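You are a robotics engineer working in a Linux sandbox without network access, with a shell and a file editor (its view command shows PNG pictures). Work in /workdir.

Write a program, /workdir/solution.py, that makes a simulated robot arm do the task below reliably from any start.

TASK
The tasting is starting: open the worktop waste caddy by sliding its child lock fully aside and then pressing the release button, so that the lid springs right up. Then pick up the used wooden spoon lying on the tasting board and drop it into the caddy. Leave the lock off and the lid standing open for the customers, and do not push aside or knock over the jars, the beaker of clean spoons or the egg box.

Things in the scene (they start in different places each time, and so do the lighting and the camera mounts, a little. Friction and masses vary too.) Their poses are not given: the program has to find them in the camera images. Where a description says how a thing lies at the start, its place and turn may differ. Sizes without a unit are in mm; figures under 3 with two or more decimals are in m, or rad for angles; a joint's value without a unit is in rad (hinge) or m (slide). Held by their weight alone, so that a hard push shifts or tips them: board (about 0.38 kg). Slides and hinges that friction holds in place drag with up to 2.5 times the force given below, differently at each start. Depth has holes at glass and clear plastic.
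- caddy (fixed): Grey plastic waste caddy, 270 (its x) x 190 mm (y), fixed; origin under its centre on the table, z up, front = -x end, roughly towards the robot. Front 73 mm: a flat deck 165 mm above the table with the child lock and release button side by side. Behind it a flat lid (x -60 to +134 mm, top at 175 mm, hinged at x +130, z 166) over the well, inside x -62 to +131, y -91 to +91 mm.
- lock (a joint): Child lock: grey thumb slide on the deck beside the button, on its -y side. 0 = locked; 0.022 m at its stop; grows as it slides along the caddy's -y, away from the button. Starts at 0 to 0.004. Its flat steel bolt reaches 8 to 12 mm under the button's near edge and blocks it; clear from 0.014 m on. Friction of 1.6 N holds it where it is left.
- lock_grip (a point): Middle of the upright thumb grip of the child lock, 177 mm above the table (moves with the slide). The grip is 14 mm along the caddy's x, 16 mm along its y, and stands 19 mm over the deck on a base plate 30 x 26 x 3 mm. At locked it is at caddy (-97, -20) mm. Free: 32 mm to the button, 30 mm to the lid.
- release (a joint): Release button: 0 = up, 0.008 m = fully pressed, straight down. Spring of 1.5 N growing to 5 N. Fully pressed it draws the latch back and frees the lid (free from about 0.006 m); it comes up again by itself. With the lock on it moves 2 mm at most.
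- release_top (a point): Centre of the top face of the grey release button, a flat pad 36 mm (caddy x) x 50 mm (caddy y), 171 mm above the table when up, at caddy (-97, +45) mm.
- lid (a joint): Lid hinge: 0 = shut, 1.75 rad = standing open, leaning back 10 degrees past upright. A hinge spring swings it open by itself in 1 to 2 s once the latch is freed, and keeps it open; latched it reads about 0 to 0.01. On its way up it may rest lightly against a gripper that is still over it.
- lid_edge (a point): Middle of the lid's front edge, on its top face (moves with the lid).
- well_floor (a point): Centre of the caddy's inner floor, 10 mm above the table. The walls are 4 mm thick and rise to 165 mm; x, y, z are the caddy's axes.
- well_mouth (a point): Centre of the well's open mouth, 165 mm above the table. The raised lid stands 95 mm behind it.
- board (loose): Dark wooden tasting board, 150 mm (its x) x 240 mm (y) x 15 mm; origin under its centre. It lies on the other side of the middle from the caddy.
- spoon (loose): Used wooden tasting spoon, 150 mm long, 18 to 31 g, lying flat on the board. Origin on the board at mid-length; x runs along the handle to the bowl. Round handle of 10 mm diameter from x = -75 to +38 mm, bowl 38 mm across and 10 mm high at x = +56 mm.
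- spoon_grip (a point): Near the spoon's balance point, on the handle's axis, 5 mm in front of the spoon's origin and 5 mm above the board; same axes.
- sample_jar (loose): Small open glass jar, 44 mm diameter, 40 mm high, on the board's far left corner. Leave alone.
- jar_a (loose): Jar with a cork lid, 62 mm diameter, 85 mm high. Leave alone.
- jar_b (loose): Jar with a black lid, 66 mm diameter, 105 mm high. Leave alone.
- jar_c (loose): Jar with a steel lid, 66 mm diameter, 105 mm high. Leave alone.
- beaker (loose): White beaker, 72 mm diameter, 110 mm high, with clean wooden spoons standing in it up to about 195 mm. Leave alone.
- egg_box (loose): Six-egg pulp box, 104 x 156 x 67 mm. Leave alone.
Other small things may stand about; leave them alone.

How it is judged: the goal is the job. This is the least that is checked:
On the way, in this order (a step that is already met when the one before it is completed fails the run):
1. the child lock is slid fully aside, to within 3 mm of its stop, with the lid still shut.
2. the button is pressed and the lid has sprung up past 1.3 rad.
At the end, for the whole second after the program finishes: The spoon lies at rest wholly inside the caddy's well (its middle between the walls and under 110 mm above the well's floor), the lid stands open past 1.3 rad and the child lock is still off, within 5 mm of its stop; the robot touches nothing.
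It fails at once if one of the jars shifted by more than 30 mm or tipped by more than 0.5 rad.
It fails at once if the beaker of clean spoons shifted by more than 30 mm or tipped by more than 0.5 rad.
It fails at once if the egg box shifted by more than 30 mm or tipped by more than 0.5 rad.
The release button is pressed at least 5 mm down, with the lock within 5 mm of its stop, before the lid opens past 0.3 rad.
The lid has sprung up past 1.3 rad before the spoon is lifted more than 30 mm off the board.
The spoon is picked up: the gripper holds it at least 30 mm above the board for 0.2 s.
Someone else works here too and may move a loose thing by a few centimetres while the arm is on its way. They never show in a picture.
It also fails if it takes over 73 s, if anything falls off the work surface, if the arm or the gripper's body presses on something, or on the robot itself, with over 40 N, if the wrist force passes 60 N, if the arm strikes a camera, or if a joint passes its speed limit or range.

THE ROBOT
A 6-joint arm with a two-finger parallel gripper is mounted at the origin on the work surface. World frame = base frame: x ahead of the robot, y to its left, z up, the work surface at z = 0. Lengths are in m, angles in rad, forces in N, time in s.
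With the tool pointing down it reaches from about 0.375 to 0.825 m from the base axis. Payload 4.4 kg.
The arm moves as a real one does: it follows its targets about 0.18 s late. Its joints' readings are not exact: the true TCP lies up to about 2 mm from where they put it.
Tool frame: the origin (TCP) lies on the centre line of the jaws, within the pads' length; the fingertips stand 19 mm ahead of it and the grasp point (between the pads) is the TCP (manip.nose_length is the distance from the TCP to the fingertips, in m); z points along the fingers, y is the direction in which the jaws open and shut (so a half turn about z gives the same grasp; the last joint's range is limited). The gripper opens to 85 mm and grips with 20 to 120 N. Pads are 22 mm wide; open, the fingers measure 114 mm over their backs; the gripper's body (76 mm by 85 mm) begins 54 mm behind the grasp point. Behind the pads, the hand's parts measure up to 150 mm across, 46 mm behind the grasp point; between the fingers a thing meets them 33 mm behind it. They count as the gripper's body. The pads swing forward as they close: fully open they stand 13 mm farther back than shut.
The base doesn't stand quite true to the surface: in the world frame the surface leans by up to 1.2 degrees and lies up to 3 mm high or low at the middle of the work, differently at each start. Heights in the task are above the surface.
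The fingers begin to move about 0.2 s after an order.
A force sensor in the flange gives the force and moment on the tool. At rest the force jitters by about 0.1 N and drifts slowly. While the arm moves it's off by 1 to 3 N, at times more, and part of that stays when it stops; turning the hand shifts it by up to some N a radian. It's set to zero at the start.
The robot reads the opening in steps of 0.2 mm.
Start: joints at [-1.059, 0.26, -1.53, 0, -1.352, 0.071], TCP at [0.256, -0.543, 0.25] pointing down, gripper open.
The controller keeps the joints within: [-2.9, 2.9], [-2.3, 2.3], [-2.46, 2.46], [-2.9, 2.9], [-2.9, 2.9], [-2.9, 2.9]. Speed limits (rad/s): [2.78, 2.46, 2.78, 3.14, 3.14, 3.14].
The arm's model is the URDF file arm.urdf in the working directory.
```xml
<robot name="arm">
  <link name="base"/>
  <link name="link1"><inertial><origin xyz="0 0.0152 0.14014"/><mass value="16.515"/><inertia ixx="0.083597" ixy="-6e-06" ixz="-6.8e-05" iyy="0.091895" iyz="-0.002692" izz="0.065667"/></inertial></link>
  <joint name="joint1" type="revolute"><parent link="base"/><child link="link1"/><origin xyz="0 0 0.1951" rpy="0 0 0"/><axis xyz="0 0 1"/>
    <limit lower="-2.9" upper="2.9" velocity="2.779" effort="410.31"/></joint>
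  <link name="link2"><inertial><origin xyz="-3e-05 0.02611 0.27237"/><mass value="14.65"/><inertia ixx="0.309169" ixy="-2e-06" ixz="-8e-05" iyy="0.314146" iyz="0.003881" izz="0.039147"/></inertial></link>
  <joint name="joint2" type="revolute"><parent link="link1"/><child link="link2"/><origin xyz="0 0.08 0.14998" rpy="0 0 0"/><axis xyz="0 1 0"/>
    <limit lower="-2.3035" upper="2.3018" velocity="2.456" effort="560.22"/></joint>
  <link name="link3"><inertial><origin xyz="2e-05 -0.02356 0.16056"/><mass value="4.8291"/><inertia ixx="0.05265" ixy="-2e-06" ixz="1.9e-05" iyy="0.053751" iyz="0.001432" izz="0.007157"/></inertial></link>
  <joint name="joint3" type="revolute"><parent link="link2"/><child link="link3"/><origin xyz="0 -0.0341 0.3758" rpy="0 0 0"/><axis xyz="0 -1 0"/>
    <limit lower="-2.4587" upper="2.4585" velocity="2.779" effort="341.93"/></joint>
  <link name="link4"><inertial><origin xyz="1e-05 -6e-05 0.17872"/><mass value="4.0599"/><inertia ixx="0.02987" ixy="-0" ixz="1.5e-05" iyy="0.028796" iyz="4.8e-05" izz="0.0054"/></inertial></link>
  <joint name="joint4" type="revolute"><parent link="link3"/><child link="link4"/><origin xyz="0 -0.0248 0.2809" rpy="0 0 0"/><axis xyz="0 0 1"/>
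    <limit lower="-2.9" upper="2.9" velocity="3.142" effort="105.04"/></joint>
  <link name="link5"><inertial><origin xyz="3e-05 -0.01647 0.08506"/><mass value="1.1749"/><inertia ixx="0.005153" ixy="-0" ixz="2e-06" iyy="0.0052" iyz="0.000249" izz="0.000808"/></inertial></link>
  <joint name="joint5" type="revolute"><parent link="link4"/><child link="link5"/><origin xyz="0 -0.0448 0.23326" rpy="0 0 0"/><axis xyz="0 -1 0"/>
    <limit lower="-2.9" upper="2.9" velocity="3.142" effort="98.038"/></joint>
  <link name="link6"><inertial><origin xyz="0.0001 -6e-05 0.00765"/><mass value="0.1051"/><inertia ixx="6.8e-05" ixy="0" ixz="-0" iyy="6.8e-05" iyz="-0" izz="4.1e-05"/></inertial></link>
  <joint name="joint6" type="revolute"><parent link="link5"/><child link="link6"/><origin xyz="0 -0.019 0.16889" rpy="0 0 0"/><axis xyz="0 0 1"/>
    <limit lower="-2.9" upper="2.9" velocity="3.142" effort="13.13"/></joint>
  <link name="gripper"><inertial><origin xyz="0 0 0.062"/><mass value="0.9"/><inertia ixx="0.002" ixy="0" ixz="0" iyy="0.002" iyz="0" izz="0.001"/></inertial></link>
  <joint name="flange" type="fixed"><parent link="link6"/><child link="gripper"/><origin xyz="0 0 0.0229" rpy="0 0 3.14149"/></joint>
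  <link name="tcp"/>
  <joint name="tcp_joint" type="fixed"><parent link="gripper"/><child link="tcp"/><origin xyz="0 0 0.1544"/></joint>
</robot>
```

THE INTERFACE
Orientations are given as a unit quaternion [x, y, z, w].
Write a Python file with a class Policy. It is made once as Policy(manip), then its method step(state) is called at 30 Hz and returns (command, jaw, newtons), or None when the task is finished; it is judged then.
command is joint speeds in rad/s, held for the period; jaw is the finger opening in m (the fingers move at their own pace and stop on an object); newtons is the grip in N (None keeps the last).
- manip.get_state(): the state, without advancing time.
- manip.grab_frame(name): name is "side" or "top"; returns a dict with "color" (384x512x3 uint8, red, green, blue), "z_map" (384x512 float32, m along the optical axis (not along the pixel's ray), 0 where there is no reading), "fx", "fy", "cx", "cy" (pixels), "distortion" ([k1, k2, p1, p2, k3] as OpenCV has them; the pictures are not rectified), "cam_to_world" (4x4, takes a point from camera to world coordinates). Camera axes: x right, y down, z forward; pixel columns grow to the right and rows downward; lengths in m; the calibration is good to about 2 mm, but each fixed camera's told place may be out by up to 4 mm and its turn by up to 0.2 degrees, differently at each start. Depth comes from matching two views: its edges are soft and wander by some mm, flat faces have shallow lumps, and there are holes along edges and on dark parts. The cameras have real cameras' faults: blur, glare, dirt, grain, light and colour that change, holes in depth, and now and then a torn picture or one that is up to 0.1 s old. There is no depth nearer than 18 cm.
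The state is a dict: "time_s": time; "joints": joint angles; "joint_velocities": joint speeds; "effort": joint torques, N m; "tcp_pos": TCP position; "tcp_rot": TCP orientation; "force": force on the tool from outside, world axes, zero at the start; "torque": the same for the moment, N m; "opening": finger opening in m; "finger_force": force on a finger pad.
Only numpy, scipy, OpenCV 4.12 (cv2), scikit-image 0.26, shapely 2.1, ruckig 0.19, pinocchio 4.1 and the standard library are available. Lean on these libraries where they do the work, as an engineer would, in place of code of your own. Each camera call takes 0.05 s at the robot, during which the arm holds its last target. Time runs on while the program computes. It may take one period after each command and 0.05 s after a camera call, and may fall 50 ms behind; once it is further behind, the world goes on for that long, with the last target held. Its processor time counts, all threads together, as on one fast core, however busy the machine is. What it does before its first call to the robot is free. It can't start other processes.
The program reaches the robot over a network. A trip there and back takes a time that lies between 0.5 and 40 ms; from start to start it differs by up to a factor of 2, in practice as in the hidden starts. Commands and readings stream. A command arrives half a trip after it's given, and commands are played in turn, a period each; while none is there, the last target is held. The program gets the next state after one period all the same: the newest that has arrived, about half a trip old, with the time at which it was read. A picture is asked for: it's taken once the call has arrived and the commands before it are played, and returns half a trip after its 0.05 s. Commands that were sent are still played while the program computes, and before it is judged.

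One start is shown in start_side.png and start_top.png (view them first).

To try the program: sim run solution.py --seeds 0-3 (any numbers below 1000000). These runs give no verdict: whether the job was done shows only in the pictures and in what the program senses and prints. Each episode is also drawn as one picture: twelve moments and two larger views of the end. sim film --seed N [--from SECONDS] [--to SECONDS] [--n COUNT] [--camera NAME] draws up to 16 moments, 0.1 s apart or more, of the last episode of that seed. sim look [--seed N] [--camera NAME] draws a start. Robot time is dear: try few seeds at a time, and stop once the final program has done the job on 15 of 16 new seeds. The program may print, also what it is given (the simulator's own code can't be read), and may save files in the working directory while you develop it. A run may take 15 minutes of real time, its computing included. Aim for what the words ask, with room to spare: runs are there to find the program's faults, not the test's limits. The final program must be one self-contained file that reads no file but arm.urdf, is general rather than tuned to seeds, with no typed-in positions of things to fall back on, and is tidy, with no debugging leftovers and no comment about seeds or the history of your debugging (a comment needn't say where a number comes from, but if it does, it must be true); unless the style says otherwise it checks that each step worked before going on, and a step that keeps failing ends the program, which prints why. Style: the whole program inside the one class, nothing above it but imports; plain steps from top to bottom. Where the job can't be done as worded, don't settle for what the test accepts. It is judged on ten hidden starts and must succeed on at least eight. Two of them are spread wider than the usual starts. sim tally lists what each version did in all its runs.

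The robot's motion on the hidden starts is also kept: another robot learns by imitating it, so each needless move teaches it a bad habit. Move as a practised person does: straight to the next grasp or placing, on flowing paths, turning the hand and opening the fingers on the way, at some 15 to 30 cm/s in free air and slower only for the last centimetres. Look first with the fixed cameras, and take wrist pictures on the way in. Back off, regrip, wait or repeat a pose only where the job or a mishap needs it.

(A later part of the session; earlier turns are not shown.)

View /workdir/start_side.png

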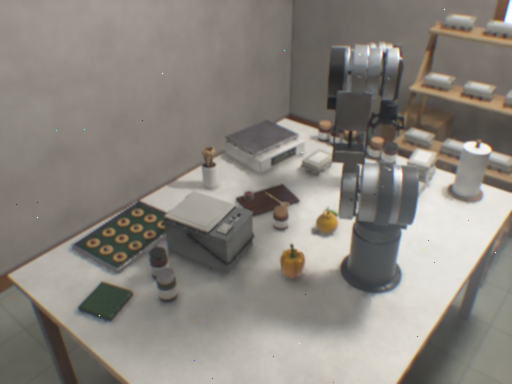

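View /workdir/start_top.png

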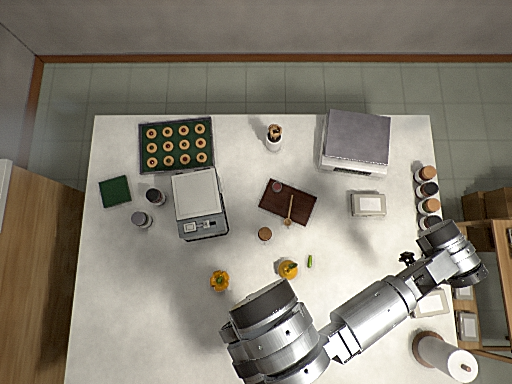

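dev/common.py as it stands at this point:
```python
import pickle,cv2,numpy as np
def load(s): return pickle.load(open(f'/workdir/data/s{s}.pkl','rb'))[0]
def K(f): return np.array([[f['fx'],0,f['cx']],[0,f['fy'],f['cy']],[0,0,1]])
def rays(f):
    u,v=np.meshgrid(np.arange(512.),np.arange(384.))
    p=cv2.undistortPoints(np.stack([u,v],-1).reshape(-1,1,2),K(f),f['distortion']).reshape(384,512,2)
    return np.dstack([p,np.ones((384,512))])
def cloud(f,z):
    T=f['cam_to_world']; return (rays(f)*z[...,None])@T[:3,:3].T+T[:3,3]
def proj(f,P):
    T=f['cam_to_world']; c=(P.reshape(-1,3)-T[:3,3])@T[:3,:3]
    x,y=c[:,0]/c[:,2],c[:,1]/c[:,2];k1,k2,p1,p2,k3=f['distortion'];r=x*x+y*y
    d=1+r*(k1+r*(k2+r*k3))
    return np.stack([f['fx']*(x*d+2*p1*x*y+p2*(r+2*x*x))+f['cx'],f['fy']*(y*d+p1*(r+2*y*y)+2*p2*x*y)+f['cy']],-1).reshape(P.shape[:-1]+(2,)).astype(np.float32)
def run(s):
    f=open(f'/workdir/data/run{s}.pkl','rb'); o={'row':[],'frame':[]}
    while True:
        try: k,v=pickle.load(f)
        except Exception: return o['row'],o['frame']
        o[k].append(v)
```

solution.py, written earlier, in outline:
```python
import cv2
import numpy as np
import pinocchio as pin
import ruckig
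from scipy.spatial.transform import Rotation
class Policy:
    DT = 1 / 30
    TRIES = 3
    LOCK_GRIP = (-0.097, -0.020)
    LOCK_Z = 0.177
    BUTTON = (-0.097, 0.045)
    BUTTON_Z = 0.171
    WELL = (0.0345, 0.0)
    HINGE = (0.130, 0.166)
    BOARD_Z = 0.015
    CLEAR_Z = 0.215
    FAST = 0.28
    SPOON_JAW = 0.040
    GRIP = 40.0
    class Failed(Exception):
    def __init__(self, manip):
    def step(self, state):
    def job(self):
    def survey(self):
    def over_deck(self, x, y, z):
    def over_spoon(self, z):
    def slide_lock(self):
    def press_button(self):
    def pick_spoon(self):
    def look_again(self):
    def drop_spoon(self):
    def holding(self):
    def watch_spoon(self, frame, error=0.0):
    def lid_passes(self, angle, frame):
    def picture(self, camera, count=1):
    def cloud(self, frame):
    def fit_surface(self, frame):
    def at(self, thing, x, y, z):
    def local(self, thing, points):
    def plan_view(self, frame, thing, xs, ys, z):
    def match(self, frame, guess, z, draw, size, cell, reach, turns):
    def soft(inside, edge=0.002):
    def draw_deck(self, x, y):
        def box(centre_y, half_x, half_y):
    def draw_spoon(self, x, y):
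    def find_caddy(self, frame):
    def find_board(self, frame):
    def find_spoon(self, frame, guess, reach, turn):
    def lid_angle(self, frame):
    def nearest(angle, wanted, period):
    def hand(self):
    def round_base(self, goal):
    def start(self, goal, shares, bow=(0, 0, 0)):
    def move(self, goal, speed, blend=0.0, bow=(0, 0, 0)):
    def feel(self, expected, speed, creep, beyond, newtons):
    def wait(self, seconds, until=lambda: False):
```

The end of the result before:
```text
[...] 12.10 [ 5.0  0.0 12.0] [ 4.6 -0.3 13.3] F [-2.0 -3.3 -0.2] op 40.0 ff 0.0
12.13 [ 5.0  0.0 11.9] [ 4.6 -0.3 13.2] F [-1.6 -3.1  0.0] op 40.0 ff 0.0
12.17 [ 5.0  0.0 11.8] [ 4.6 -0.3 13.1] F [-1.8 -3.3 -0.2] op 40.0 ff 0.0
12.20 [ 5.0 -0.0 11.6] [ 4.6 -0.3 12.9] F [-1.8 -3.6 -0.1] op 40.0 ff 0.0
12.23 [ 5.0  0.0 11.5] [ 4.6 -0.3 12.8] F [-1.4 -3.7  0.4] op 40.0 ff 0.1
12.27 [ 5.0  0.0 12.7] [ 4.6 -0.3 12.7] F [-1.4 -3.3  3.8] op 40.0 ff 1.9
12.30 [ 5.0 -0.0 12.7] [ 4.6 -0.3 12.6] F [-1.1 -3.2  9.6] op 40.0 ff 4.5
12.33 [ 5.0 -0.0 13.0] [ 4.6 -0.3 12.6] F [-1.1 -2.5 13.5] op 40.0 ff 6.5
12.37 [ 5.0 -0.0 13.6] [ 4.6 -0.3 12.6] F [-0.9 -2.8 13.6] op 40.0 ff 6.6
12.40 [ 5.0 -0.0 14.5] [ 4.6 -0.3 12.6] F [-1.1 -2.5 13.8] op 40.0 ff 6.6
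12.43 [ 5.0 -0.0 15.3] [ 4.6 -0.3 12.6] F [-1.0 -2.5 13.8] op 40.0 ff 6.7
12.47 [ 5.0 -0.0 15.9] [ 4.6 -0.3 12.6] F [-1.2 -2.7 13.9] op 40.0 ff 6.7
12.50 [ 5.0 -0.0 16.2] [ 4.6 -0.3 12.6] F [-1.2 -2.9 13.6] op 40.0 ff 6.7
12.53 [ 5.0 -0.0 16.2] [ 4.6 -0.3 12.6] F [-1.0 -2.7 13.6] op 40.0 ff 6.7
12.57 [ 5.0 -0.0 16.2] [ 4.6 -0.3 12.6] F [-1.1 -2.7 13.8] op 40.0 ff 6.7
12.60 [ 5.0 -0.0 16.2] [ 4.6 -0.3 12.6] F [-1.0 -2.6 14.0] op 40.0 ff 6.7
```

```bash
cd /workdir; python3 - <<'E'
import sys; sys.path.insert(0,'dev')
from common import *
import pinocchio as pin
m=pin.buildModelFromUrdf('arm.urdf');d=m.createData()
np.set_printoptions(precision=2,suppress=True,linewidth=200,floatmode='fixed')
rows,fr=run(0)
for a,b in ((4.2,5.1),(6.1,7.0),(12.85,13.4)):
  print()
  for i,r in enumerate(rows):
    if a<r['time_s']<b:
        q0=[x for x in rows if x['time_s']>a][0]['joints']
        g=pin.computeGeneralizedGravity(m,d,r['joints'])
        print('%.3f'%r['time_s'],*['| c %6.2f q %6.2f v %6.1f tau %6.1f'%((r['q'][j]-q0[j])*1e3,(r['joints'][j]-q0[j])*1e3,r['joint_velocities'][j]*1e3,r['effort'][j]-g[j]) for j in (0,1,2,4)])
E
```

```text

4.233 | c   0.64 q   0.00 v    1.3 tau   20.6 | c  10.34 q   0.00 v   57.2 tau   24.9 | c -23.20 q   0.00 v  -40.1 tau  -43.8 | c  25.25 q   0.00 v  152.8 tau    6.6
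4.267 | c  -0.82 q   0.02 v    0.5 tau   20.6 | c   7.05 q   1.84 v   52.5 tau   28.6 | c -27.52 q  -1.78 v  -66.0 tau  -44.4 | c  26.46 q   4.98 v  144.2 tau    6.5
4.300 | c  -2.29 q   0.05 v    0.2 tau   19.1 | c   3.50 q   3.52 v   46.9 tau   24.0 | c -31.56 q  -4.44 v  -92.0 tau  -43.4 | c  27.15 q   9.57 v  131.1 tau    6.3
4.333 | c  -3.77 q   0.05 v   -0.4 tau   15.3 | c  -0.10 q   4.95 v   38.1 tau   13.1 | c -35.53 q  -7.87 v -113.1 tau  -41.3 | c  27.72 q  13.63 v  111.9 tau    6.3
4.367 | c  -5.26 q   0.05 v    0.2 tau    9.6 | c  -3.70 q   5.96 v   20.5 tau    0.7 | c -39.49 q -11.94 v -130.1 tau  -38.2 | c  28.27 q  17.03 v   91.6 tau    6.2
4.400 | c  -6.75 q   0.05 v    0.4 tau    2.6 | c  -7.30 q   6.34 v    0.5 tau   -9.5 | c -43.43 q -16.44 v -139.9 tau  -34.6 | c  28.82 q  19.77 v   74.3 tau    6.3
4.433 | c  -8.26 q   0.05 v    0.2 tau   -5.6 | c -10.89 q   6.31 v    1.3 tau  -33.2 | c -47.37 q -21.14 v -144.3 tau  -31.6 | c  29.35 q  21.94 v   57.7 tau    6.3
4.467 | c  -9.77 q   0.05 v   -0.3 tau  -14.8 | c -14.49 q   6.28 v   -5.6 tau  -58.0 | c -51.29 q -25.86 v -141.0 tau  -29.1 | c  29.88 q  23.66 v   46.9 tau    6.4
4.500 | c -11.29 q   0.04 v   -0.8 tau  -25.2 | c -18.09 q   5.84 v  -22.2 tau  -75.6 | c -55.20 q -30.49 v -136.2 tau  -27.3 | c  30.40 q  25.04 v   38.3 tau    6.4
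4.533 | c -12.82 q  -0.14 v  -12.2 tau  -29.9 | c -21.68 q   4.71 v  -46.4 tau  -86.0 | c -59.10 q -34.95 v -130.9 tau  -26.3 | c  30.91 q  26.20 v   31.2 tau    6.5
4.567 | c -14.35 q  -0.80 v  -27.5 tau  -30.7 | c -25.27 q   2.71 v  -73.4 tau  -89.5 | c -62.99 q -39.21 v -125.4 tau  -26.1 | c  31.41 q  27.18 v   25.6 tau    6.5
4.600 | c -15.90 q  -1.98 v  -41.7 tau  -29.4 | c -28.87 q  -0.17 v  -98.1 tau  -87.1 | c -66.87 q -43.27 v -119.0 tau  -26.5 | c  31.90 q  28.03 v   25.0 tau    6.5
4.633 | c -17.45 q  -3.58 v  -54.2 tau  -27.3 | c -32.46 q  -3.87 v -122.1 tau  -80.2 | c -70.74 q -47.17 v -113.9 tau  -27.4 | c  32.38 q  28.78 v   21.8 tau    6.5
4.667 | c -18.95 q  -5.48 v  -60.9 tau  -25.2 | c -35.91 q  -8.26 v -140.1 tau  -70.4 | c -74.44 q -50.95 v -112.0 tau  -28.4 | c  32.84 q  29.46 v   19.6 tau    6.5
4.700 | c -20.26 q  -7.53 v  -62.8 tau  -24.3 | c -38.90 q -13.14 v -151.9 tau  -59.3 | c -77.65 q -54.66 v -110.8 tau  -29.4 | c  33.22 q  30.41 v   34.0 tau    5.7
4.733 | c -21.40 q  -9.61 v  -61.8 tau  -23.6 | c -41.49 q -18.31 v -157.2 tau  -48.0 | c -80.41 q -58.34 v -111.1 tau  -30.2 | c  33.55 q  31.32 v   21.6 tau    5.4
4.767 | c -22.39 q -11.69 v  -62.1 tau  -22.7 | c -43.73 q -23.55 v -156.4 tau  -36.7 | c -82.81 q -62.02 v -111.9 tau  -30.3 | c  33.84 q  31.85 v   13.7 tau    5.5
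4.800 | c -23.25 q -13.71 v  -59.0 tau  -21.7 | c -45.68 q -28.68 v -149.6 tau  -25.7 | c -84.88 q -65.67 v -109.3 tau  -29.8 | c  34.08 q  32.24 v   12.9 tau    5.6
4.833 | c -24.00 q -15.63 v  -55.6 tau  -20.8 | c -47.36 q -33.51 v -139.2 tau  -16.0 | c -86.67 q -69.23 v -105.1 tau  -28.8 | c  34.29 q  32.63 v   10.5 tau    5.6
4.867 | c -24.64 q -17.40 v  -50.5 tau  -20.2 | c -48.82 q -37.88 v -123.2 tau   -8.5 | c -88.23 q -72.64 v -100.3 tau  -27.5 | c  34.46 q  32.99 v   12.0 tau    5.6
4.900 | c -25.21 q -18.98 v  -44.9 tau  -19.9 | c -50.09 q -41.69 v -103.7 tau   -3.7 | c -89.57 q -75.84 v  -91.8 tau  -26.2 | c  34.62 q  33.31 v    7.6 tau    5.6
4.933 | c -25.70 q -20.38 v  -38.9 tau  -19.9 | c -51.18 q -44.85 v  -84.6 tau   -1.8 | c -90.73 q -78.74 v  -81.8 tau  -25.1 | c  34.75 q  33.59 v    6.3 tau    5.6
4.967 | c -26.15 q -21.58 v  -32.4 tau  -20.1 | c -52.19 q -47.36 v  -65.6 tau   -2.6 | c -91.80 q -81.33 v  -72.9 tau  -24.4 | c  34.87 q  33.82 v    6.6 tau    5.7
5.000 | c -26.60 q -22.60 v  -28.6 tau  -20.5 | c -53.19 q -49.25 v  -48.4 tau   -5.5 | c -92.86 q -83.57 v  -60.3 tau  -24.2 | c  34.99 q  34.00 v    4.0 tau    5.7
5.033 | c -27.05 q -23.45 v  -23.3 tau  -21.0 | c -54.20 q -50.60 v  -34.5 tau   -9.9 | c -93.93 q -85.44 v  -51.0 tau  -24.9 | c  35.11 q  34.17 v    5.8 tau    5.8
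5.067 | c -27.50 q -24.18 v  -21.4 tau  -21.5 | c -55.20 q -51.53 v  -22.0 tau  -14.8 | c -94.99 q -86.95 v  -39.9 tau  -26.6 | c  35.22 q  34.35 v    8.3 tau    5.8

6.133 | c  15.80 q   0.00 v   88.4 tau   17.7 | c  43.17 q   0.00 v  289.9 tau   15.8 | c  36.28 q   0.00 v  312.1 tau   16.0 | c  -0.36 q   0.00 v  -44.6 tau   -6.5
6.167 | c  15.91 q   2.82 v   81.0 tau   17.5 | c  45.17 q   9.33 v  269.6 tau    6.5 | c  34.48 q   9.76 v  271.8 tau    9.1 | c   3.39 q  -1.26 v  -29.1 tau   -6.3
6.200 | c  15.94 q   5.39 v   73.3 tau   16.3 | c  46.81 q  17.92 v  244.2 tau   -5.1 | c  32.53 q  17.98 v  219.7 tau    1.9 | c   6.93 q  -1.78 v   -1.2 tau   -6.1
6.233 | c  15.96 q   7.64 v   63.0 tau   15.1 | c  48.23 q  25.57 v  213.2 tau  -16.1 | c  30.84 q  24.36 v  161.7 tau   -3.3 | c  10.01 q  -1.77 v    1.4 tau   -4.7
6.267 | c  15.98 q   9.54 v   51.6 tau   14.6 | c  49.48 q  32.11 v  177.9 tau  -23.9 | c  29.39 q  28.73 v   99.7 tau   -4.8 | c  12.67 q  -1.77 v    1.6 tau   -2.2
6.300 | c  16.00 q  11.05 v   39.9 tau   14.7 | c  50.56 q  37.45 v  141.7 tau  -26.9 | c  28.14 q  31.10 v   42.3 tau   -2.2 | c  14.98 q  -1.77 v    0.5 tau    1.2
6.333 | c  16.01 q  12.20 v   29.5 tau   15.5 | c  51.51 q  41.57 v  105.6 tau  -25.1 | c  27.06 q  31.74 v   -3.1 tau    3.5 | c  16.98 q  -1.78 v   -1.0 tau    5.3
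6.367 | c  16.02 q  13.05 v   22.0 tau   16.6 | c  52.34 q  44.56 v   71.5 tau  -19.6 | c  26.13 q  31.70 v    1.8 tau   -0.8 | c  18.71 q  -1.56 v   38.9 tau    8.6
6.400 | c  16.03 q  13.66 v   15.4 tau   17.6 | c  53.05 q  46.55 v   46.6 tau  -10.7 | c  25.33 q  31.71 v    1.4 tau   -5.8 | c  20.21 q   1.11 v  108.0 tau    7.4
6.433 | c  16.04 q  14.09 v   11.6 tau   18.5 | c  53.68 q  47.71 v   24.6 tau   -0.0 | c  24.64 q  31.72 v   -0.2 tau  -11.3 | c  21.51 q   4.90 v  110.1 tau    6.4
6.467 | c  16.05 q  14.41 v    7.8 tau   19.2 | c  54.22 q  48.26 v    9.4 tau   11.4 | c  24.04 q  31.73 v    0.9 tau  -17.0 | c  22.64 q   8.20 v   87.3 tau    6.2
6.500 | c  16.06 q  14.66 v    6.2 tau   19.6 | c  54.69 q  48.41 v    0.6 tau   22.3 | c  23.53 q  31.73 v   -0.6 tau  -22.9 | c  23.62 q  10.87 v   75.7 tau    6.4
6.533 | c  16.06 q  14.85 v    5.4 tau   19.8 | c  55.11 q  48.40 v    0.9 tau   29.8 | c  23.08 q  31.74 v   -0.3 tau  -29.0 | c  24.47 q  13.20 v   65.3 tau    6.5
6.567 | c  16.07 q  15.02 v    5.2 tau   20.0 | c  55.46 q  48.40 v   -0.8 tau   36.9 | c  22.69 q  31.72 v   -3.0 tau  -34.2 | c  25.20 q  15.31 v   61.1 tau    6.4
6.600 | c  16.07 q  15.17 v    3.8 tau   20.0 | c  55.77 q  48.40 v    0.3 tau   43.9 | c  22.36 q  31.35 v  -17.3 tau  -35.2 | c  25.84 q  17.23 v   54.9 tau    6.4
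6.633 | c  16.08 q  15.31 v    4.4 tau   19.9 | c  56.05 q  48.52 v    6.8 tau   47.1 | c  22.06 q  30.56 v  -30.1 tau  -34.2 | c  26.41 q  18.90 v   46.7 tau    6.4
6.667 | c  16.08 q  15.44 v    4.4 tau   20.0 | c  56.33 q  48.85 v   13.8 tau   48.0 | c  21.76 q  29.43 v  -37.8 tau  -31.9 | c  26.98 q  20.33 v   39.0 tau    6.4
6.700 | c  16.09 q  15.54 v    1.5 tau   20.0 | c  56.61 q  49.41 v   19.2 tau   47.0 | c  21.46 q  28.10 v  -40.5 tau  -29.3 | c  27.55 q  21.59 v   35.0 tau    6.4
6.733 | c  16.09 q  15.64 v    3.1 tau   20.0 | c  56.88 q  50.17 v   24.5 tau   44.6 | c  21.17 q  26.72 v  -39.6 tau  -26.7 | c  28.12 q  22.68 v   30.9 tau    6.5
6.767 | c  16.09 q  15.72 v    2.0 tau   20.1 | c  57.16 q  51.08 v   29.2 tau   41.4 | c  20.87 q  25.44 v  -36.6 tau  -24.9 | c  28.69 q  23.65 v   28.7 tau    6.5
6.800 | c  16.10 q  15.79 v    1.3 tau   20.1 | c  57.44 q  52.10 v   31.8 tau   37.8 | c  20.57 q  24.33 v  -29.2 tau  -23.8 | c  29.25 q  24.54 v   24.5 tau    6.5
6.833 | c  16.10 q  15.84 v    1.5 tau   20.1 | c  57.72 q  53.14 v   32.1 tau   34.3 | c  20.28 q  23.44 v  -22.9 tau  -23.4 | c  29.82 q  25.35 v   24.8 tau    6.5
6.867 | c  16.11 q  15.89 v    0.3 tau   20.3 | c  58.01 q  54.15 v   30.4 tau   31.8 | c  19.98 q  22.84 v  -14.5 tau  -24.4 | c  30.39 q  26.40 v   31.9 tau    5.9
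6.900 | c  16.11 q  15.91 v   -0.2 tau   20.5 | c  58.29 q  55.07 v   24.9 tau   30.1 | c  19.69 q  22.46 v   -8.1 tau  -26.0 | c  30.96 q  27.39 v   23.5 tau    5.6
6.933 | c  16.11 q  15.92 v    1.1 tau   20.9 | c  58.57 q  55.87 v   21.4 tau   29.2 | c  19.39 q  22.24 v   -4.9 tau  -27.6 | c  31.53 q  28.08 v   19.6 tau    5.7
6.967 | c  16.12 q  15.92 v    0.4 tau   21.1 | c  58.85 q  56.53 v   18.0 tau   29.1 | c  19.10 q  22.09 v   -4.0 tau  -29.0 | c  32.10 q  28.65 v   14.8 tau    5.7

12.875 | c   0.20 q   0.00 v   -0.3 tau  -16.4 | c   1.89 q   0.00 v    7.0 tau   35.6 | c  -0.71 q   0.00 v   -0.2 tau  -26.2 | c   1.53 q   0.00 v    7.1 tau    6.5
12.908 | c   0.21 q  -0.00 v   -0.2 tau  -16.2 | c   2.11 q   0.23 v    7.0 tau   35.6 | c  -0.73 q  -0.03 v   -0.1 tau  -26.3 | c   1.79 q   0.26 v    7.7 tau    6.5
12.942 | c   0.18 q   0.00 v    0.2 tau  -16.1 | c   0.11 q   0.42 v    4.4 tau   36.0 | c  -0.50 q  -0.01 v    0.6 tau  -26.5 | c  -0.45 q   0.42 v    1.1 tau    6.7
12.975 | c   0.18 q   0.00 v   -1.4 tau  -15.9 | c   0.04 q   0.57 v    3.9 tau   37.7 | c  -0.50 q   0.03 v    0.6 tau  -26.7 | c  -0.52 q   0.46 v    3.1 tau    7.0
13.008 | c   0.18 q   0.00 v   -0.5 tau  -16.0 | c  -0.40 q   0.65 v   -0.1 tau   35.6 | c  -0.44 q   0.04 v   -0.1 tau  -26.5 | c  -1.02 q   0.50 v   -0.2 tau    7.0
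13.042 | c   0.18 q   0.00 v   -0.8 tau  -16.0 | c  -1.47 q   0.65 v    0.8 tau   32.2 | c  -0.32 q   0.05 v   -0.5 tau  -26.3 | c  -2.21 q   0.50 v    0.7 tau    6.6
13.075 | c   0.18 q   0.01 v   -0.2 tau  -16.1 | c  -2.91 q   0.65 v   -1.1 tau   28.7 | c  -0.15 q   0.05 v   -0.4 tau  -26.1 | c  -3.82 q   0.50 v    0.2 tau    6.2
13.108 | c   0.18 q   0.01 v    0.0 tau  -16.1 | c  -4.34 q   0.65 v    0.3 tau   23.8 | c   0.03 q   0.05 v    0.1 tau  -25.8 | c  -5.42 q   0.50 v   -0.8 tau    5.6
13.142 | c   0.18 q   0.01 v    0.3 tau  -16.1 | c  -5.38 q   0.65 v    0.6 tau   16.5 | c   0.16 q   0.05 v    0.3 tau  -25.3 | c  -6.59 q   0.50 v   -0.3 tau    4.6
13.175 | c   0.18 q   0.00 v   -0.8 tau  -16.1 | c  -5.79 q   0.65 v    0.3 tau    7.5 | c   0.21 q   0.04 v   -0.3 tau  -24.8 | c  -7.06 q   0.50 v    0.6 tau    3.4
13.208 | c   0.18 q   0.00 v   -1.4 tau  -16.1 | c  -5.85 q   0.65 v    0.3 tau   -1.6 | c   0.22 q   0.05 v    0.1 tau  -24.2 | c  -7.12 q   0.50 v   -0.7 tau    2.0
13.242 | c   0.18 q   0.00 v   -0.1 tau  -16.1 | c  -5.85 q   0.65 v    0.3 tau   -8.9 | c   0.22 q   0.04 v    0.0 tau  -23.6 | c  -7.12 q   0.50 v    0.4 tau    0.6
13.275 | c   0.18 q   0.01 v    1.3 tau  -16.1 | c  -5.85 q   0.65 v   -0.1 tau  -13.7 | c   0.22 q   0.04 v    0.6 tau  -23.2 | c  -7.12 q   0.50 v   -0.1 tau   -0.7
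```

```bash
cd /workdir; cat > dev/ident3.py <<'E'
import sys; sys.path.insert(0,'dev')
from common import *
import pinocchio as pin
from scipy.optimize import least_squares
from scipy.signal import lfilter
np.set_printoptions(precision=3,suppress=True,linewidth=200)
m=pin.buildModelFromUrdf('arm.urdf');d=m.createData()
for s in (0,1):
  rows,fr=run(s); rows=rows[1:]
  t=np.array([r['time_s'] for r in rows]); Q,C,E,V=[np.array([r[k] for r in rows]) for k in ('joints','q','effort','joint_velocities')]
  G=np.array([pin.computeGeneralizedGravity(m,d,q).copy() for q in Q])
  bad=np.zeros(len(t),bool)
  for i in np.where(np.diff(t)>.05)[0]: bad[max(0,i-1):i+12]=True
  tt=np.arange(t[0],t[-1],.002); A=np.gradient(V,t,axis=0)
  for j in (0,1,2,3,4):
    def f(x,full=False):
        c=np.interp(tt-x[0],t,C[:,j])
        for T in x[1:]:
            a=np.exp(-.002/abs(T)); c=lfilter([1-a],[1,-a],c-c[0])+c[0]
        e=np.interp(t,tt,c)-Q[:,j]; vc=np.interp(t,tt,np.gradient(c,.002))
        I=np.r_[0,np.cumsum((e[1:]+e[:-1])/2*np.diff(t))]
        X=np.c_[e,I,vc,V[:,j]]; y=E[:,j]-G[:,j]
        n=3; ok=~bad[n:]&~bad[:-n]&(abs(V[n:,j])<.16)&(abs(V[:-n,j])<.16)
        X=(X[n:]-X[:-n])[ok]; y=(y[n:]-y[:-n])[ok]
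        k=np.linalg.lstsq(X,y,rcond=None)[0]
        return (k,(X@k-y).std(),y.std()) if full else X@k-y
    r=min((least_squares(f,x0,x_scale=.01,diff_step=1e-2) for x0 in ([.05,.03,.03],[.1,.05,.02],[.03,.08,.01])),key=lambda r:r.cost)
    print(s,j,r.x*1000,*f(r.x,True))
    k=(abs(V[:,j])>.006)&~bad
    X=np.c_[np.sign(V[:,j]),V[:,j],A[:,j],np.ones(len(t))][k]; y=(E[:,j]-G[:,j])[k]; c=np.linalg.lstsq(X,y,rcond=None)[0]; print('        plant',c,(X@c-y).std())
E
python3 dev/ident3.py
```

```text
0 0 [32.728 98.894 98.897] [ 6021.521 16805.449   464.399  -393.186] 1.8194683633943978 9.638881113741228
        plant [21.484 17.668 20.207 -0.552] 0.7026491513223385
0 1 [22.34  -2.717 98.796] [7635.614 2848.204 -175.847 -399.115] 4.640404402851926 22.611491998574188
        plant [34.333 43.254 62.216  0.219] 1.6880134077123248
0 2 [ 20.935  61.695 -61.676] [4245.032 2383.166  -26.7   -183.839] 2.8993546077990144 13.696153906744959
        plant [27.388 29.364 19.21  -0.395] 1.4290536501884228
0 3 [-18.335 110.883 110.929] [1511.395  535.683   12.898  -21.021] 0.3749391312808282 0.8554120866038805
        plant [ 6.36   4.084  1.136 -0.013] 0.09451397175601557
0 4 [41.348 70.155 69.951] [1306.115  562.903  -14.558  -13.487] 0.438283899943462 1.6484289000805703
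        plant [ 6.434  2.903  0.765 -0.111] 0.3763101860235415
1 0 [59.882 70.28  70.728] [ 5272.68  16194.329   435.035  -438.175] 1.114716847051299 8.832780769644456
        plant [21.128 18.193 20.591 -0.325] 0.8752777903489439
1 1 [ 61.917 104.908  18.674] [ 6372.    12568.623   329.241  -416.047] 4.421696537314215 19.89131003589444
        plant [34.137 43.896 62.875  1.021] 1.7084408357894691
1 2 [44.966 55.705 55.923] [4433.554 4590.606   69.179 -207.368] 2.6612800010475484 11.196825008098385
        plant [27.237 30.725 18.891  0.407] 1.2889240688208354
1 3 [64.245 83.125 83.131] [1300.92  2877.721   46.5    -22.01 ] 0.45434633791402207 1.0544062877586955
        plant [ 6.21   4.556  1.155 -0.035] 0.33681102804636026
1 4 [ 85.047  64.014 -64.022] [1335.787 1829.516   39.561  -22.33 ] 0.5317597552643497 1.761739375912374
        plant [6.18  3.502 0.637 0.324] 0.6751043386102346
```

```bash
cd /workdir; cat > dev/ident4.py <<'E'
import sys; sys.path.insert(0,'dev')
from common import *
import pinocchio as pin
from scipy.optimize import least_squares
from scipy.signal import lfilter
from scipy.interpolate import CubicHermiteSpline
np.set_printoptions(precision=3,suppress=True,linewidth=200)
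m=pin.buildModelFromUrdf('arm.urdf');d=m.createData()
h=.005
for s in (0,1):
  rows,fr=run(s); rows=rows[1:]
  t=np.array([r['time_s'] for r in rows]); n=np.where(np.diff(t)>.05)[0][0]; rows=rows[:n]; t=t[:n]
  Q,C,E,V=[np.array([r[k] for r in rows]) for k in ('joints','q','effort','joint_velocities')]
  G=np.array([pin.computeGeneralizedGravity(m,d,q).copy() for q in Q])
  tt=np.arange(t[0],t[-1],h)
  for j,kp,fc in ((0,5500,21),(1,6500,34),(2,4400,27),(3,1300,6),(4,1300,6)):
    q=CubicHermiteSpline(t,Q[:,j],V[:,j])(tt)
    def f(x):
        D,T,Kp,Ki,Kd,al,cl,leak,off=x
        c=np.interp(tt-D,t,C[:,j]); a=np.exp(-h/abs(T)); c=lfilter([1-a],[1,-a],c-c[0])+c[0]
        e=c-q; I=np.zeros(len(e)); z=0.
        for i,ei in enumerate(e.tolist()):
            z=min(cl,max(-cl,z+h*(Ki*Kp*ei-leak*z))); I[i]=z
        return np.interp(t,tt,Kp*e+I+al*Kd*Kp*np.gradient(c,h))-Kd*Kp*V[:,j]+off-(E[:,j]-G[:,j])
    r=min((least_squares(f,[a,b,kp,2.5,.06,al,fc,.1,0],x_scale=[.01,.01,500,.5,.01,.2,fc/5,.1,1],diff_step=1e-3,max_nfev=60) for a,b,al in ((.08,.06,.1),(.1,.1,1),(.05,.15,1))),key=lambda r:r.cost)
    print(s,j,r.x,r.fun.std())
E
python3 dev/ident4.py
```

```text
0 0 [   0.037    0.124 1553.947   21.166    0.17     0.799   21.105    0.259   -2.001] 2.6183982904585785
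0 1 [  -0.009    0.17  4056.59     3.562    0.059   -0.094   49.685    0.1    -24.824] 13.37803955793911
0 2 [   0.       0.136 1881.851    7.936    0.05    -0.207   18.488    0.614   -8.849] 5.00754603972426
0 3 [ -0.13    0.    159.023  16.468   0.124  -1.852   6.505  -0.135   0.42 ] 0.4731819251924753
0 4 [  0.073   0.001 272.716  19.401   0.075  -0.513   5.119   0.52    0.642] 0.36410471329531413
1 0 [   0.095    0.112 4721.674    4.804    0.105    0.956   33.358   -0.149    2.412] 1.7997158521834367
1 1 [   0.03     0.134 5517.086    3.2      0.052    0.163   42.737   -0.809   -9.893] 6.83045862361244
1 2 [   0.067    0.125 2535.676   10.042    0.081    0.935   27.689   -1.657    2.109] 2.7857861098979613
1 3 [  0.031   0.061 291.28   19.503   0.106  -0.295   6.099   0.097  -0.107] 0.2756620939998847
1 4 [ -0.023   0.116 424.723   8.675   0.048  -1.732   6.138   0.437   0.667] 0.6127426395897674
```

```bash
cd /workdir; cat > dev/ident5.py <<'E'
import sys; sys.path.insert(0,'dev')
from common import *
import pinocchio as pin
np.set_printoptions(precision=2,suppress=True,linewidth=220)
m=pin.buildModelFromUrdf('arm.urdf');d=m.createData()
ims=[]
for s in (0,1):
  rows,fr=run(s); rows=rows[1:]
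  t=np.array([r['time_s'] for r in rows]); n=np.where(np.diff(t)>.05)[0][0]; rows=rows[:n]; t=t[:n]
  Q,C,E,V=[np.array([r[k] for r in rows]) for k in ('joints','q','effort','joint_velocities')]
  G=np.array([pin.computeGeneralizedGravity(m,d,q).copy() for q in Q])
  for j in (0,1,2,4):
    c=np.r_[np.full(14,C[0,j]),C[:,j]]
    L=np.array([c[14-k:len(c)-k] for k in range(1,9)]).T
    I=np.cumsum(C[:,j]-Q[:,j])/30
    X=np.c_[L,Q[:,j],V[:,j],I,np.ones(n),t]; y=E[:,j]-G[:,j]
    k=np.linalg.lstsq(X,y,rcond=None)[0]; print(s,j,'%.2f'%(X@k-y).std(),k.round())
    e=np.interp(t-.18,t+1/30,C[:,j])-Q[:,j]
    im=np.full((260,900,3),255,np.uint8); cv2.line(im,(0,130),(900,130),(200,200,200))
    sc=(1.2,5)[j==4]
    for yy,col in ((y*sc,(0,0,0)),(X@k*sc,(0,180,0)),(e*8000,(0,0,255)),(V[:,j]*200,(255,0,0))):
        cv2.polylines(im,[np.c_[t*120,130-yy].astype(np.int32)],False,col)
    ims.append(im)
cv2.imwrite('pics/v.png',np.hstack([np.vstack(ims[:4]),np.vstack(ims[4:])]))
E
python3 dev/ident5.py
```

View /workdir/pics/v.png

```text
0 0 4.21 [-2231.  2600.  1793.   570.    99.  -588.  -881.   391. -4817.  -505. 14958. -3231.   -13.]
0 1 13.03 [ -126.  2990.  2245.   773.   284.  -983. -2859.  5637. -7104.  -283. -3553.  -259.    23.]
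0 2 7.20 [  519.   675.   646.   323.   141.  -350.  -678.  2695. -3879.   -68.  -263.   135.     0.]
0 4 0.93 [  163.    31.    67.  -156.   999.   565. -1955.  1725. -1362.     5.  -172.   107.    -1.]
1 0 3.09 [-3224.  2053.  1100.  -230.  -400.   517.  1960. -2513. -5280.  -522. 29099. -6366.    -6.]
1 1 12.78 [   -6.  1098.  1368.   755.   366. -1165. -4305.  6449. -6608.  -223. 10552.   537.     3.]
1 2 4.22 [-1790.  1017.   595.   644.   263.  -683. -3229.  3399. -3989.  -215. 18484. -5779.    12.]
1 4 1.19 [-2310.  3567. -1561.  -871.  1530.  -747.   434.   -71. -1208.   -27.  5463. -1671.     3.]
```

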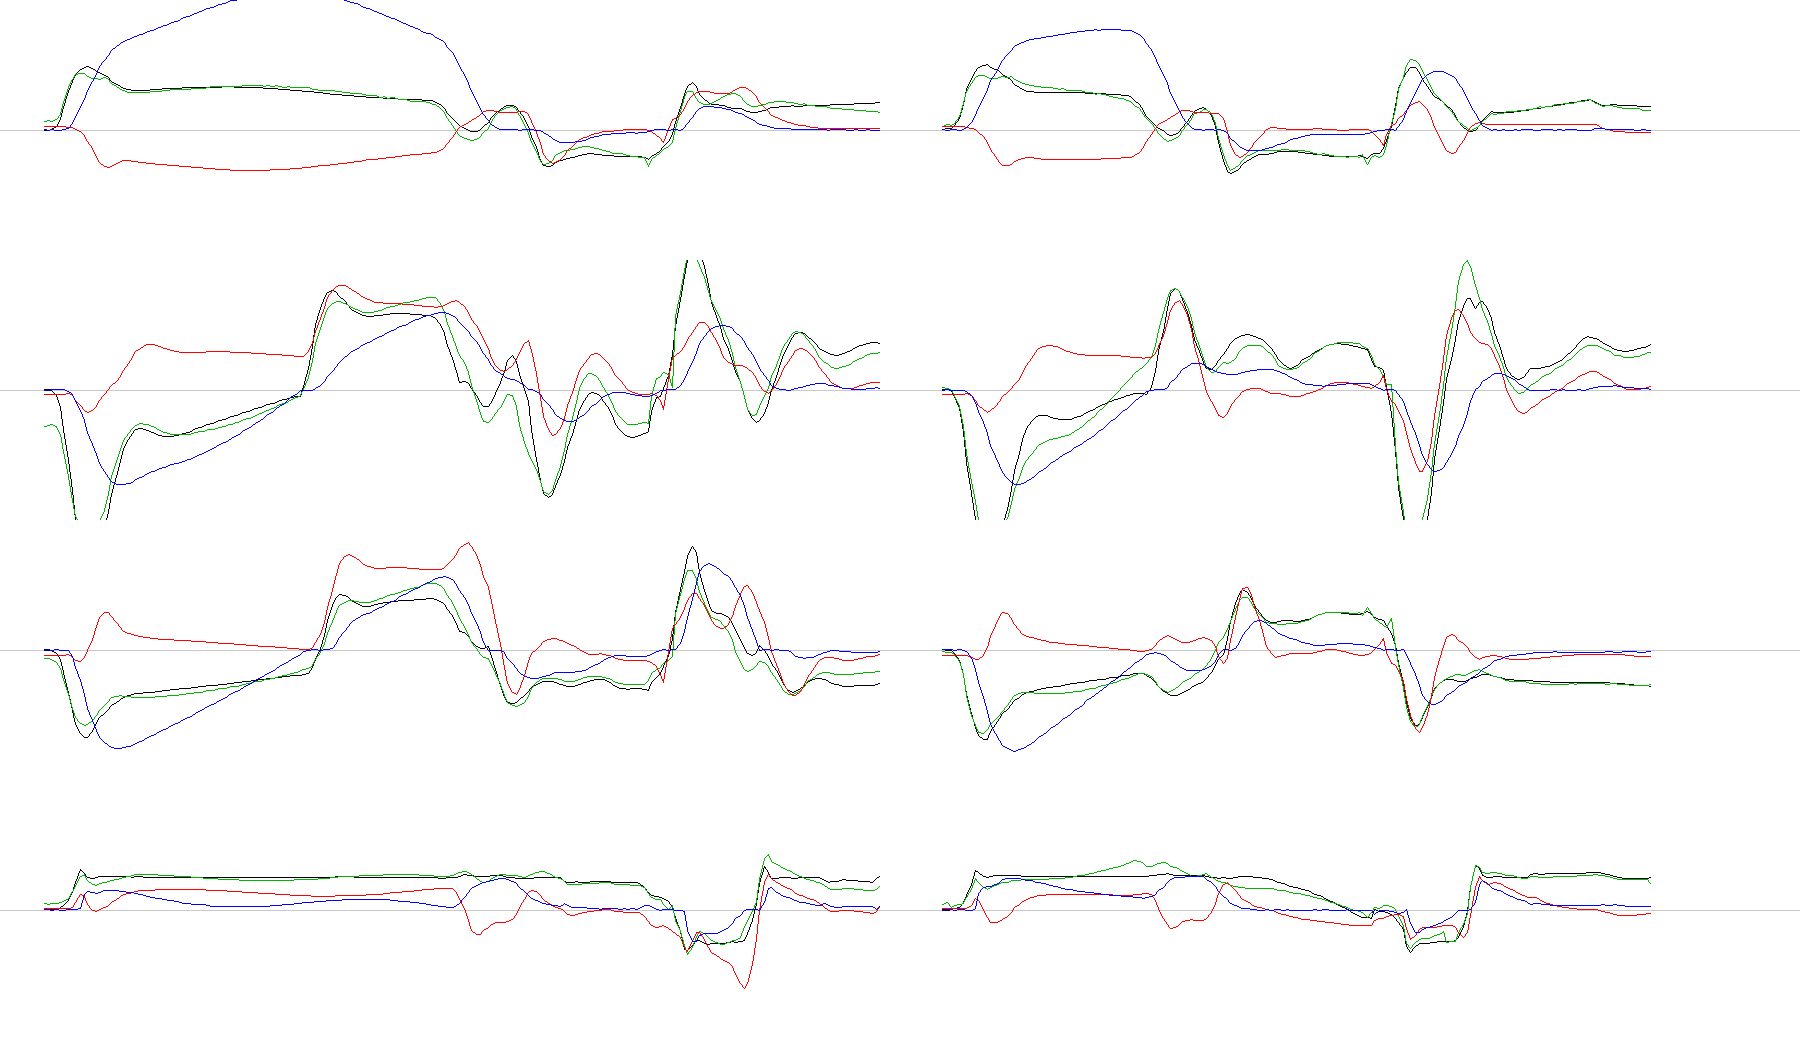

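```bash
cd /workdir; cat > dev/ident6.py <<'E'
import sys; sys.path.insert(0,'dev')
from common import *
import pinocchio as pin
from scipy.optimize import least_squares
from scipy.signal import lfilter
from scipy.interpolate import CubicHermiteSpline
np.set_printoptions(precision=3,suppress=True,linewidth=200)
m=pin.buildModelFromUrdf('arm.urdf');d=m.createData()
h=.004
for s in (0,1):
  rows,fr=run(s); rows=rows[1:]
  t=np.array([r['time_s'] for r in rows]); n=np.where(np.diff(t)>.05)[0][0]; rows=rows[:n]; t=t[:n]
  Q,C,E,V=[np.array([r[k] for r in rows]) for k in ('joints','q','effort','joint_velocities')]
  G=np.array([pin.computeGeneralizedGravity(m,d,q).copy() for q in Q])
  tt=np.arange(t[0],t[-1],h)
  for j,kp,fc in ((0,5500,21),(1,6500,34),(2,4400,27),(4,1300,6)):
   sp=CubicHermiteSpline(t,Q[:,j],V[:,j]); q=sp(tt); v=sp(tt,1)
   for mode in ('vref','v','e','allv'):
    def f(x,full=False):
        D,T,g=x
        c=np.interp(tt-D,t,C[:,j]); a=np.exp(-h/abs(T)); c=lfilter([1-a],[1,-a],c-c[0])+c[0]
        e=c-q; vc=np.gradient(c,h)
        u={'vref':vc,'v':v,'e':e*10,'allv':np.interp(tt,t,abs(V).max(1))}[mode]
        I=np.cumsum(e/(1+(u/g)**8))*h
        X=np.c_[np.interp(t,tt,e),np.interp(t,tt,I),np.interp(t,tt,vc),V[:,j],np.ones(n)]; y=E[:,j]-G[:,j]
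        k=np.linalg.lstsq(X,y,rcond=None)[0]
        return k if full else X@k-y
    r=min((least_squares(f,[a,b,g],x_scale=.01,diff_step=1e-3,max_nfev=40) for a,b in ((.08,.05),(.1,.1),(.04,.08)) for g in (.02,.05,.1,.2)),key=lambda r:r.cost)
    print(s,j,mode,r.x,f(r.x,True),'%.2f'%r.fun.std())
E
python3 dev/ident6.py
```

```text
0 0 vref [0.096 0.107 0.072] [ 5063.364 22902.531   387.433  -385.308     6.272] 2.17
0 0 v [0.087 0.114 0.069] [ 4154.317 24005.561   371.68   -374.941     4.075] 2.12
0 0 e [0.069 0.121 0.06 ] [ 5001.535 23204.027   272.085  -327.519    -5.667] 1.73
0 0 allv [0.092 0.111 0.268] [ 4670.502 22699.614   436.351  -445.498    -0.507] 1.24
0 1 vref [-0.033  0.124  0.234] [6382.061 2496.818 -375.535 -359.567  -38.449] 13.83
0 1 v [-0.067  0.144  0.008] [ 5115.567 19092.33   -420.652  -264.435   -14.92 ] 10.13
0 1 e [0.051 0.133 0.151] [ 7159.328 11048.231    67.906  -264.355   -17.231] 9.89
0 1 allv [0.076 0.107 0.273] [ 6510.418 14709.117   320.361  -442.085   -14.082] 6.66
0 2 vref [0.003 0.086 0.009] [ 4185.253 26734.598  -237.927  -220.715   -21.763] 7.60
0 2 v [-0.1    0.224  0.085] [1545.497 8763.727 -125.399  -39.115    4.911] 6.12
0 2 e [0.09  0.114 0.112] [4209.582 7002.956  137.448 -142.296   -6.125] 6.97
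0 2 allv [0.101 0.109 0.328] [ 4416.384 14294.804   293.86   -271.847    -3.519] 3.31
0 4 vref [0.1   0.082 0.851] [1291.19   260.951  -20.843    4.468    1.309] 1.08
0 4 v [0.072 0.    0.011] [ 498.722 4405.113  -25.54   -29.55     0.537] 0.88
0 4 e [0.126 0.082 0.013] [ 1231.085 16635.929     1.882    11.612     0.714] 0.80
0 4 allv [0.093 0.102 0.222] [1100.726 3310.192    1.571   -9.012    2.05 ] 0.54
1 0 vref [0.086 0.116 0.237] [ 4330.255 21389.36    419.074  -447.138    -0.68 ] 1.78
1 0 v [0.084 0.12  0.279] [ 4241.432 22984.995   434.321  -468.298    -1.682] 2.11
1 0 e [0.097 0.112 0.108] [ 5392.539 30048.558   436.473  -499.343     0.876] 3.09
1 0 allv [0.083 0.121 0.374] [ 4245.273 22644.817   423.258  -460.928    -0.037] 1.91
1 1 vref [0.042 0.124 0.278] [6191.397 7957.245   78.134 -251.596   -4.06 ] 10.70
1 1 v [0.016 0.159 0.351] [ 5606.667 10161.856    78.982  -258.716     7.479] 10.22
1 1 e [-0.12   0.264  0.445] [4554.625 8677.096 -244.796 -161.171   55.043] 9.56
1 1 allv [0.052 0.15  0.427] [ 6212.601 20978.982   318.007  -424.464     3.201] 4.21
1 2 vref [0.086 0.107 0.156] [ 3468.732 17070.768   156.661  -167.207    -8.622] 5.34
1 2 v [-0.023  0.195  0.09 ] [ 1256.083 17541.294    64.56   -105.758     7.636] 4.57
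1 2 e [0.017 0.18  0.174] [ 3486.649 17639.596   -40.083   -95.993     0.758] 5.63
1 2 allv [0.086 0.117 0.242] [ 3201.508 21985.136   242.653  -230.564     7.876] 4.60
1 4 vref [0.035 0.079 0.055] [1439.214 2846.593  -80.887  -33.398    0.366] 1.18
1 4 v [0.029 0.09  0.056] [1232.735 2838.025  -75.317  -26.973    0.514] 1.15
1 4 e [0.029 0.094 0.065] [1474.968 3164.257  -95.602  -17.631    0.526] 1.28
1 4 allv [0.104 0.098 0.259] [1178.378 4596.903   22.419  -21.369    0.925] 0.49
```

```bash
cd /workdir; cat > dev/servo.py <<'E'
import numpy as np
KP=np.array([4700,6400,4200,1300,1200,150.]); KD=np.array([450,440,260,20,20,2.]); FC=np.array([21.3,34.2,27.3,6.3,6.3,.7]); B=np.array([18,43,30,4,3,.1]); M=np.array([20.4,62.5,19,1.15,.7,.05])
class Servo:
    def __init__(s,q,delay=.06,T=.11,ki=4.,gate=.27,h=1/450):
        s.q=q.copy(); s.v=q*0; s.r=q.copy(); s.I=q*0; s.h=h; s.T=T; s.ki=ki; s.gate=gate; s.c=q.copy(); s.buf=[q.copy()]*int(round(delay/h))
    def step(s,vel):
        for k in range(15):
            s.c=s.c+vel*s.h; s.buf.append(s.c); c=s.buf.pop(0)
            rv=(c-s.r)/s.T; s.r=s.r+rv*s.h; e=s.r-s.q
            if abs(rv).max()<s.gate: s.I=np.clip(s.I+s.ki*KP*e*s.h,-1.2*FC,1.2*FC)
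            v=s.v+s.h*(KP*e+s.I+KD*(rv-s.v)-B*s.v)/M
            s.v=np.sign(v)*np.maximum(abs(v)-s.h*FC/M,0); s.q=s.q+s.v*s.h
        return s.q
E
cat > dev/val.py <<'E'
import sys; sys.path.insert(0,'dev')
from common import *
from servo import *
import pinocchio as pin, itertools
np.set_printoptions(precision=1,suppress=True,linewidth=200)
m=pin.buildModelFromUrdf('arm.urdf');d=m.createData();fid=m.getFrameId('tcp')
def z(q): pin.framesForwardKinematics(m,d,q); return d.oMf[fid].translation[2]*1000
R=[]
for s in (0,1):
  rows,fr=run(s); rows=rows[1:]
  t=np.array([r['time_s'] for r in rows]); n=np.where(np.diff(t)>.05)[0][0]; rows=rows[:n]
  R.append([np.array([r[k] for r in rows]) for k in ('joints','q')])
def sim(Q,C,**k):
    S=Servo(Q[0],**k); o=[S.q]
    for c in C[:-1]: o.append(S.step((c-S.c)*30))
    return np.array(o)
res=[]
for D,ki,g in itertools.product((.05,.06,.07),(2.5,3.5,4.5),(.2,.27,.35,.5)):
    e=[((sim(Q,C,delay=D,ki=ki,gate=g)-Q)[-110:,:3]).std()*1000 for Q,C in R]; res.append((sum(e),e,D,ki,g))
res.sort(); print(res[:4]); _,_,D,ki,g=res[0]
for Q,C in R:
    o=sim(Q,C,delay=D,ki=ki,gate=g)
    print(np.array([z(q) for q in Q[-105::3]])); print(np.array([z(q) for q in o[-105::3]]))
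E
python3 dev/val.py
```

```text
[(np.float64(2.42326307151239), [np.float64(1.3295722366916938), np.float64(1.0936908348206962)], 0.06, 3.5, 0.27), (np.float64(2.681968521048571), [np.float64(1.50442699342584), np.float64(1.1775415276227306)], 0.06, 4.5, 0.27), (np.float64(2.936199568499618), [np.float64(1.7076490746653996), np.float64(1.2285504938342182)], 0.06, 2.5, 0.35), (np.float64(2.976863700072061), [np.float64(1.5613026519840627), np.float64(1.4155610480879983)], 0.07, 4.5, 0.27)]
[236.3 232.4 225.5 219.7 215.3 208.1 201.  196.3 196.5 199.2 201.6 202.3 201.7 200.8 200.1 199.9 200.3 200.4 200.4 203.2 210.  215.1 216.9 216.5 212.9 207.2 205.2 205.2 204.  200.8 197.7 196.  195.
 194.2 193.4]
[235.2 230.3 223.3 218.6 215.7 209.7 202.3 196.  194.3 196.8 200.1 201.8 201.4 199.9 198.4 197.7 198.2 199.1 199.5 204.8 212.8 217.2 217.9 216.6 211.8 206.  204.9 205.  204.6 202.3 199.  196.1 194.2
 193.2 192.6]
[193.4 192.  194.1 196.  196.  195.7 195.9 196.  196.2 196.4 196.5 196.3 196.  196.  196.8 200.9 205.4 210.9 216.2 218.4 214.6 208.1 201.8 196.7 193.7 192.7 192.2 191.7 191.2 190.7 189.9 188.7 187.4
 186.3 185.5]
[192.3 190.7 192.7 195.  195.3 194.6 194.4 195.2 196.3 196.9 196.6 195.9 195.2 195.  195.9 199.4 204.4 211.1 216.9 218.7 214.3 207.9 201.9 196.8 193.5 192.2 191.6 191.  190.5 190.  189.4 188.5 187.2
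 185.8 184.6]
```

```bash
cd /workdir; cat > dev/fake.py <<'E'
import sys; sys.path.insert(0,'dev'); sys.path.insert(0,'.')
import numpy as np, pinocchio as pin
from servo import *
from scipy.spatial.transform import Rotation
from solution import Policy
np.set_printoptions(precision=1,suppress=True,linewidth=200)
m=pin.buildModelFromUrdf('arm.urdf');d=m.createData();fid=m.getFrameId('tcp')
class Man: nose_length=.019
CAD=[(.56,.275,-.34),(.55,-.156,.317),(.58,.11,-.28),(.515,-.23,.066),(.505,-.155,-.148),(.443,.25,-.08),(.56,-.19,-.19),(.507,.245,.19),(.6,-.28,.4),(.6,.2,.35)]
def episode(cls,cad,script):
    p=cls(Man()); S=Servo(np.array([-1.059,.26,-1.53,0,-1.352,.071]),ki=3.5)
    p.caddy=np.array(cad); p.slope=np.zeros(2); p.middle=np.zeros(2); p.lean=.15; p.ff=lambda l:0.
    def job():
        p.joints=S.q.copy(); p.pose=p.hand(); p.goal=p.pose.copy(); p.jaw=0
        yield from script(p)
    p.script=job(); L=[]
    while True:
        pin.framesForwardKinematics(m,d,S.q); T=d.oMf[fid]
        p.state=st=dict(joints=S.q,tcp_pos=T.translation.copy(),tcp_rot=Rotation.from_matrix(T.rotation).as_quat(),force=np.zeros(3),finger_force=0.,opening=0.)
        l=p.local(p.caddy,p.hand()[:3]); st['finger_force']=p.ff(l); L.append(l*1000)
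        o=p.step(st)
        if o is None: return np.array(L),p
        S.step(o[0])
E
cat > dev/t1.py <<'E'
from fake import *
class FF(Policy):
    f=np.zeros(6); i=np.zeros(6); off=np.zeros(6)
    def joint_speeds(s):
        v=super().joint_speeds()
        s.f=np.where(abs(v)>.002,np.sign(v)*FC/KP,s.f)
        if abs(v).max()<.27: s.i=s.i+3.5/30*(s.f-s.i)
        d=np.clip(s.f-s.i-s.off,-.004,.004); s.off=s.off+d
        return v+d*30
def mk(beside,z0,z1,vd,vp,bl,pause=0):
    def sc(p):
        x=-.097; h=p.over_deck(x,beside,.215)
        yield from p.move(h,.28,blend=.03,bow=p.round_base(h))
        yield from p.move(p.over_deck(x,beside,z0),vd,blend=bl)
        yield from p.wait(pause)
        p.ff=lambda l: 6. if l[1]<-.028 else 0.
        yield from p.feel(p.over_deck(x,-.027,z1),vp,.014,.018,8)
    return sc
for name,cls,a in [('now',Policy,(.007,.177,.177,.08,.05,.003)),('slow',Policy,(.007,.177,.177,.08,.03,.0)),('slant',Policy,(.009,.181,.176,.08,.03,.002)),('slant2',Policy,(.009,.180,.177,.06,.025,.001)),('slant3',Policy,(.012,.182,.176,.1,.035,.003)),('ff',FF,(.007,.177,.177,.08,.05,.003)),('ffslow',FF,(.007,.177,.177,.08,.03,.001))]:
    o=[]
    for c in CAD:
        L,p=episode(cls,c,mk(*a)); i=np.argmax(L[:,2]<186); L2=L[i:]; k=L2[:,1]<-3
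        o.append((L2[:,2].min(),L2[k,2].min(),L2[k,2].max(),L2[:,1].max(),len(L2)/30))
    o=np.array(o); print(name,'\n min',o[:,0],'\n min pushing',o[:,1],'\n max',o[:,2],'\n ymax',o[:,3].max(),'t',o[:,4].mean())
E
python3 dev/t1.py
```

```text
now 
 min [171.7 171.6 172.8 171.1 173.9 172.9 174.2 174.2 172.1 174.4] 
 min pushing [171.7 173.8 172.8 172.7 173.9 172.9 174.2 174.2 173.  174.4] 
 max [179.4 178.1 179.4 177.8 177.3 179.2 177.3 178.5 177.9 177.6] 
 ymax 7.6918043918099945 t 1.1666666666666665
slow 
 min [172.2 174.3 173.3 174.1 174.8 173.7 174.6 174.3 173.3 174.5] 
 min pushing [174.3 175.5 174.6 175.1 174.8 175.8 174.6 174.3 175.5 174.5] 
 max [178.6 177.5 178.4 177.4 177.2 178.5 177.5 178.  177.7 177.4] 
 ymax 8.788394687114609 t 1.65
slant 
 min [175.4 175.2 175.7 175.  174.8 175.7 175.5 175.8 174.9 175. ] 
 min pushing [175.5 176.  175.7 176.  174.8 175.7 175.5 175.8 175.8 175. ] 
 max [179.6 178.5 179.2 178.4 178.1 179.5 177.9 178.5 178.3 180.5] 
 ymax 8.80296673046231 t 1.5266666666666666
slant2 
 min [174.6 175.5 175.7 175.6 175.1 176.  175.  176.5 174.2 175.2] 
 min pushing [176.4 176.8 176.5 176.8 175.1 176.5 175.  176.7 176.9 175.2] 
 max [180.  178.1 179.7 177.9 177.5 179.8 177.6 179.3 178.7 179.4] 
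 ymax 9.585919647449675 t 1.7899999999999998
slant3 
 min [175.3 174.9 175.6 174.8 175.4 175.5 175.7 175.8 175.7 175.2] 
 min pushing [175.3 176.2 175.6 176.2 175.4 175.5 175.7 175.8 175.7 175.2] 
 max [180.3 179.6 180.  179.3 178.3 180.1 178.  179.2 178.4 181.3] 
 ymax 11.551643515182025 t 1.4533333333333334
ff 
 min [174.2 174.4 174.9 174.  175.1 174.7 175.4 175.7 175.  176.2] 
 min pushing [174.2 175.8 174.9 175.2 175.1 174.7 175.4 175.7 175.5 176.2] 
 max [179.4 178.1 179.1 178.  177.8 178.9 177.8 178.4 177.9 177.1] 
 ymax 7.108171139961226 t 1.21
ffslow 
 min [174.7 175.  175.4 174.9 175.4 175.3 175.4 175.9 174.9 176.4] 
 min pushing [175.1 176.4 175.6 176.4 176.1 175.6 176.1 175.9 176.5 176.4] 
 max [178.8 177.6 178.3 177.9 178.2 178.3 178.4 177.8 177.7 177.3] 
 ymax 7.752199513020967 t 1.5966666666666667
```

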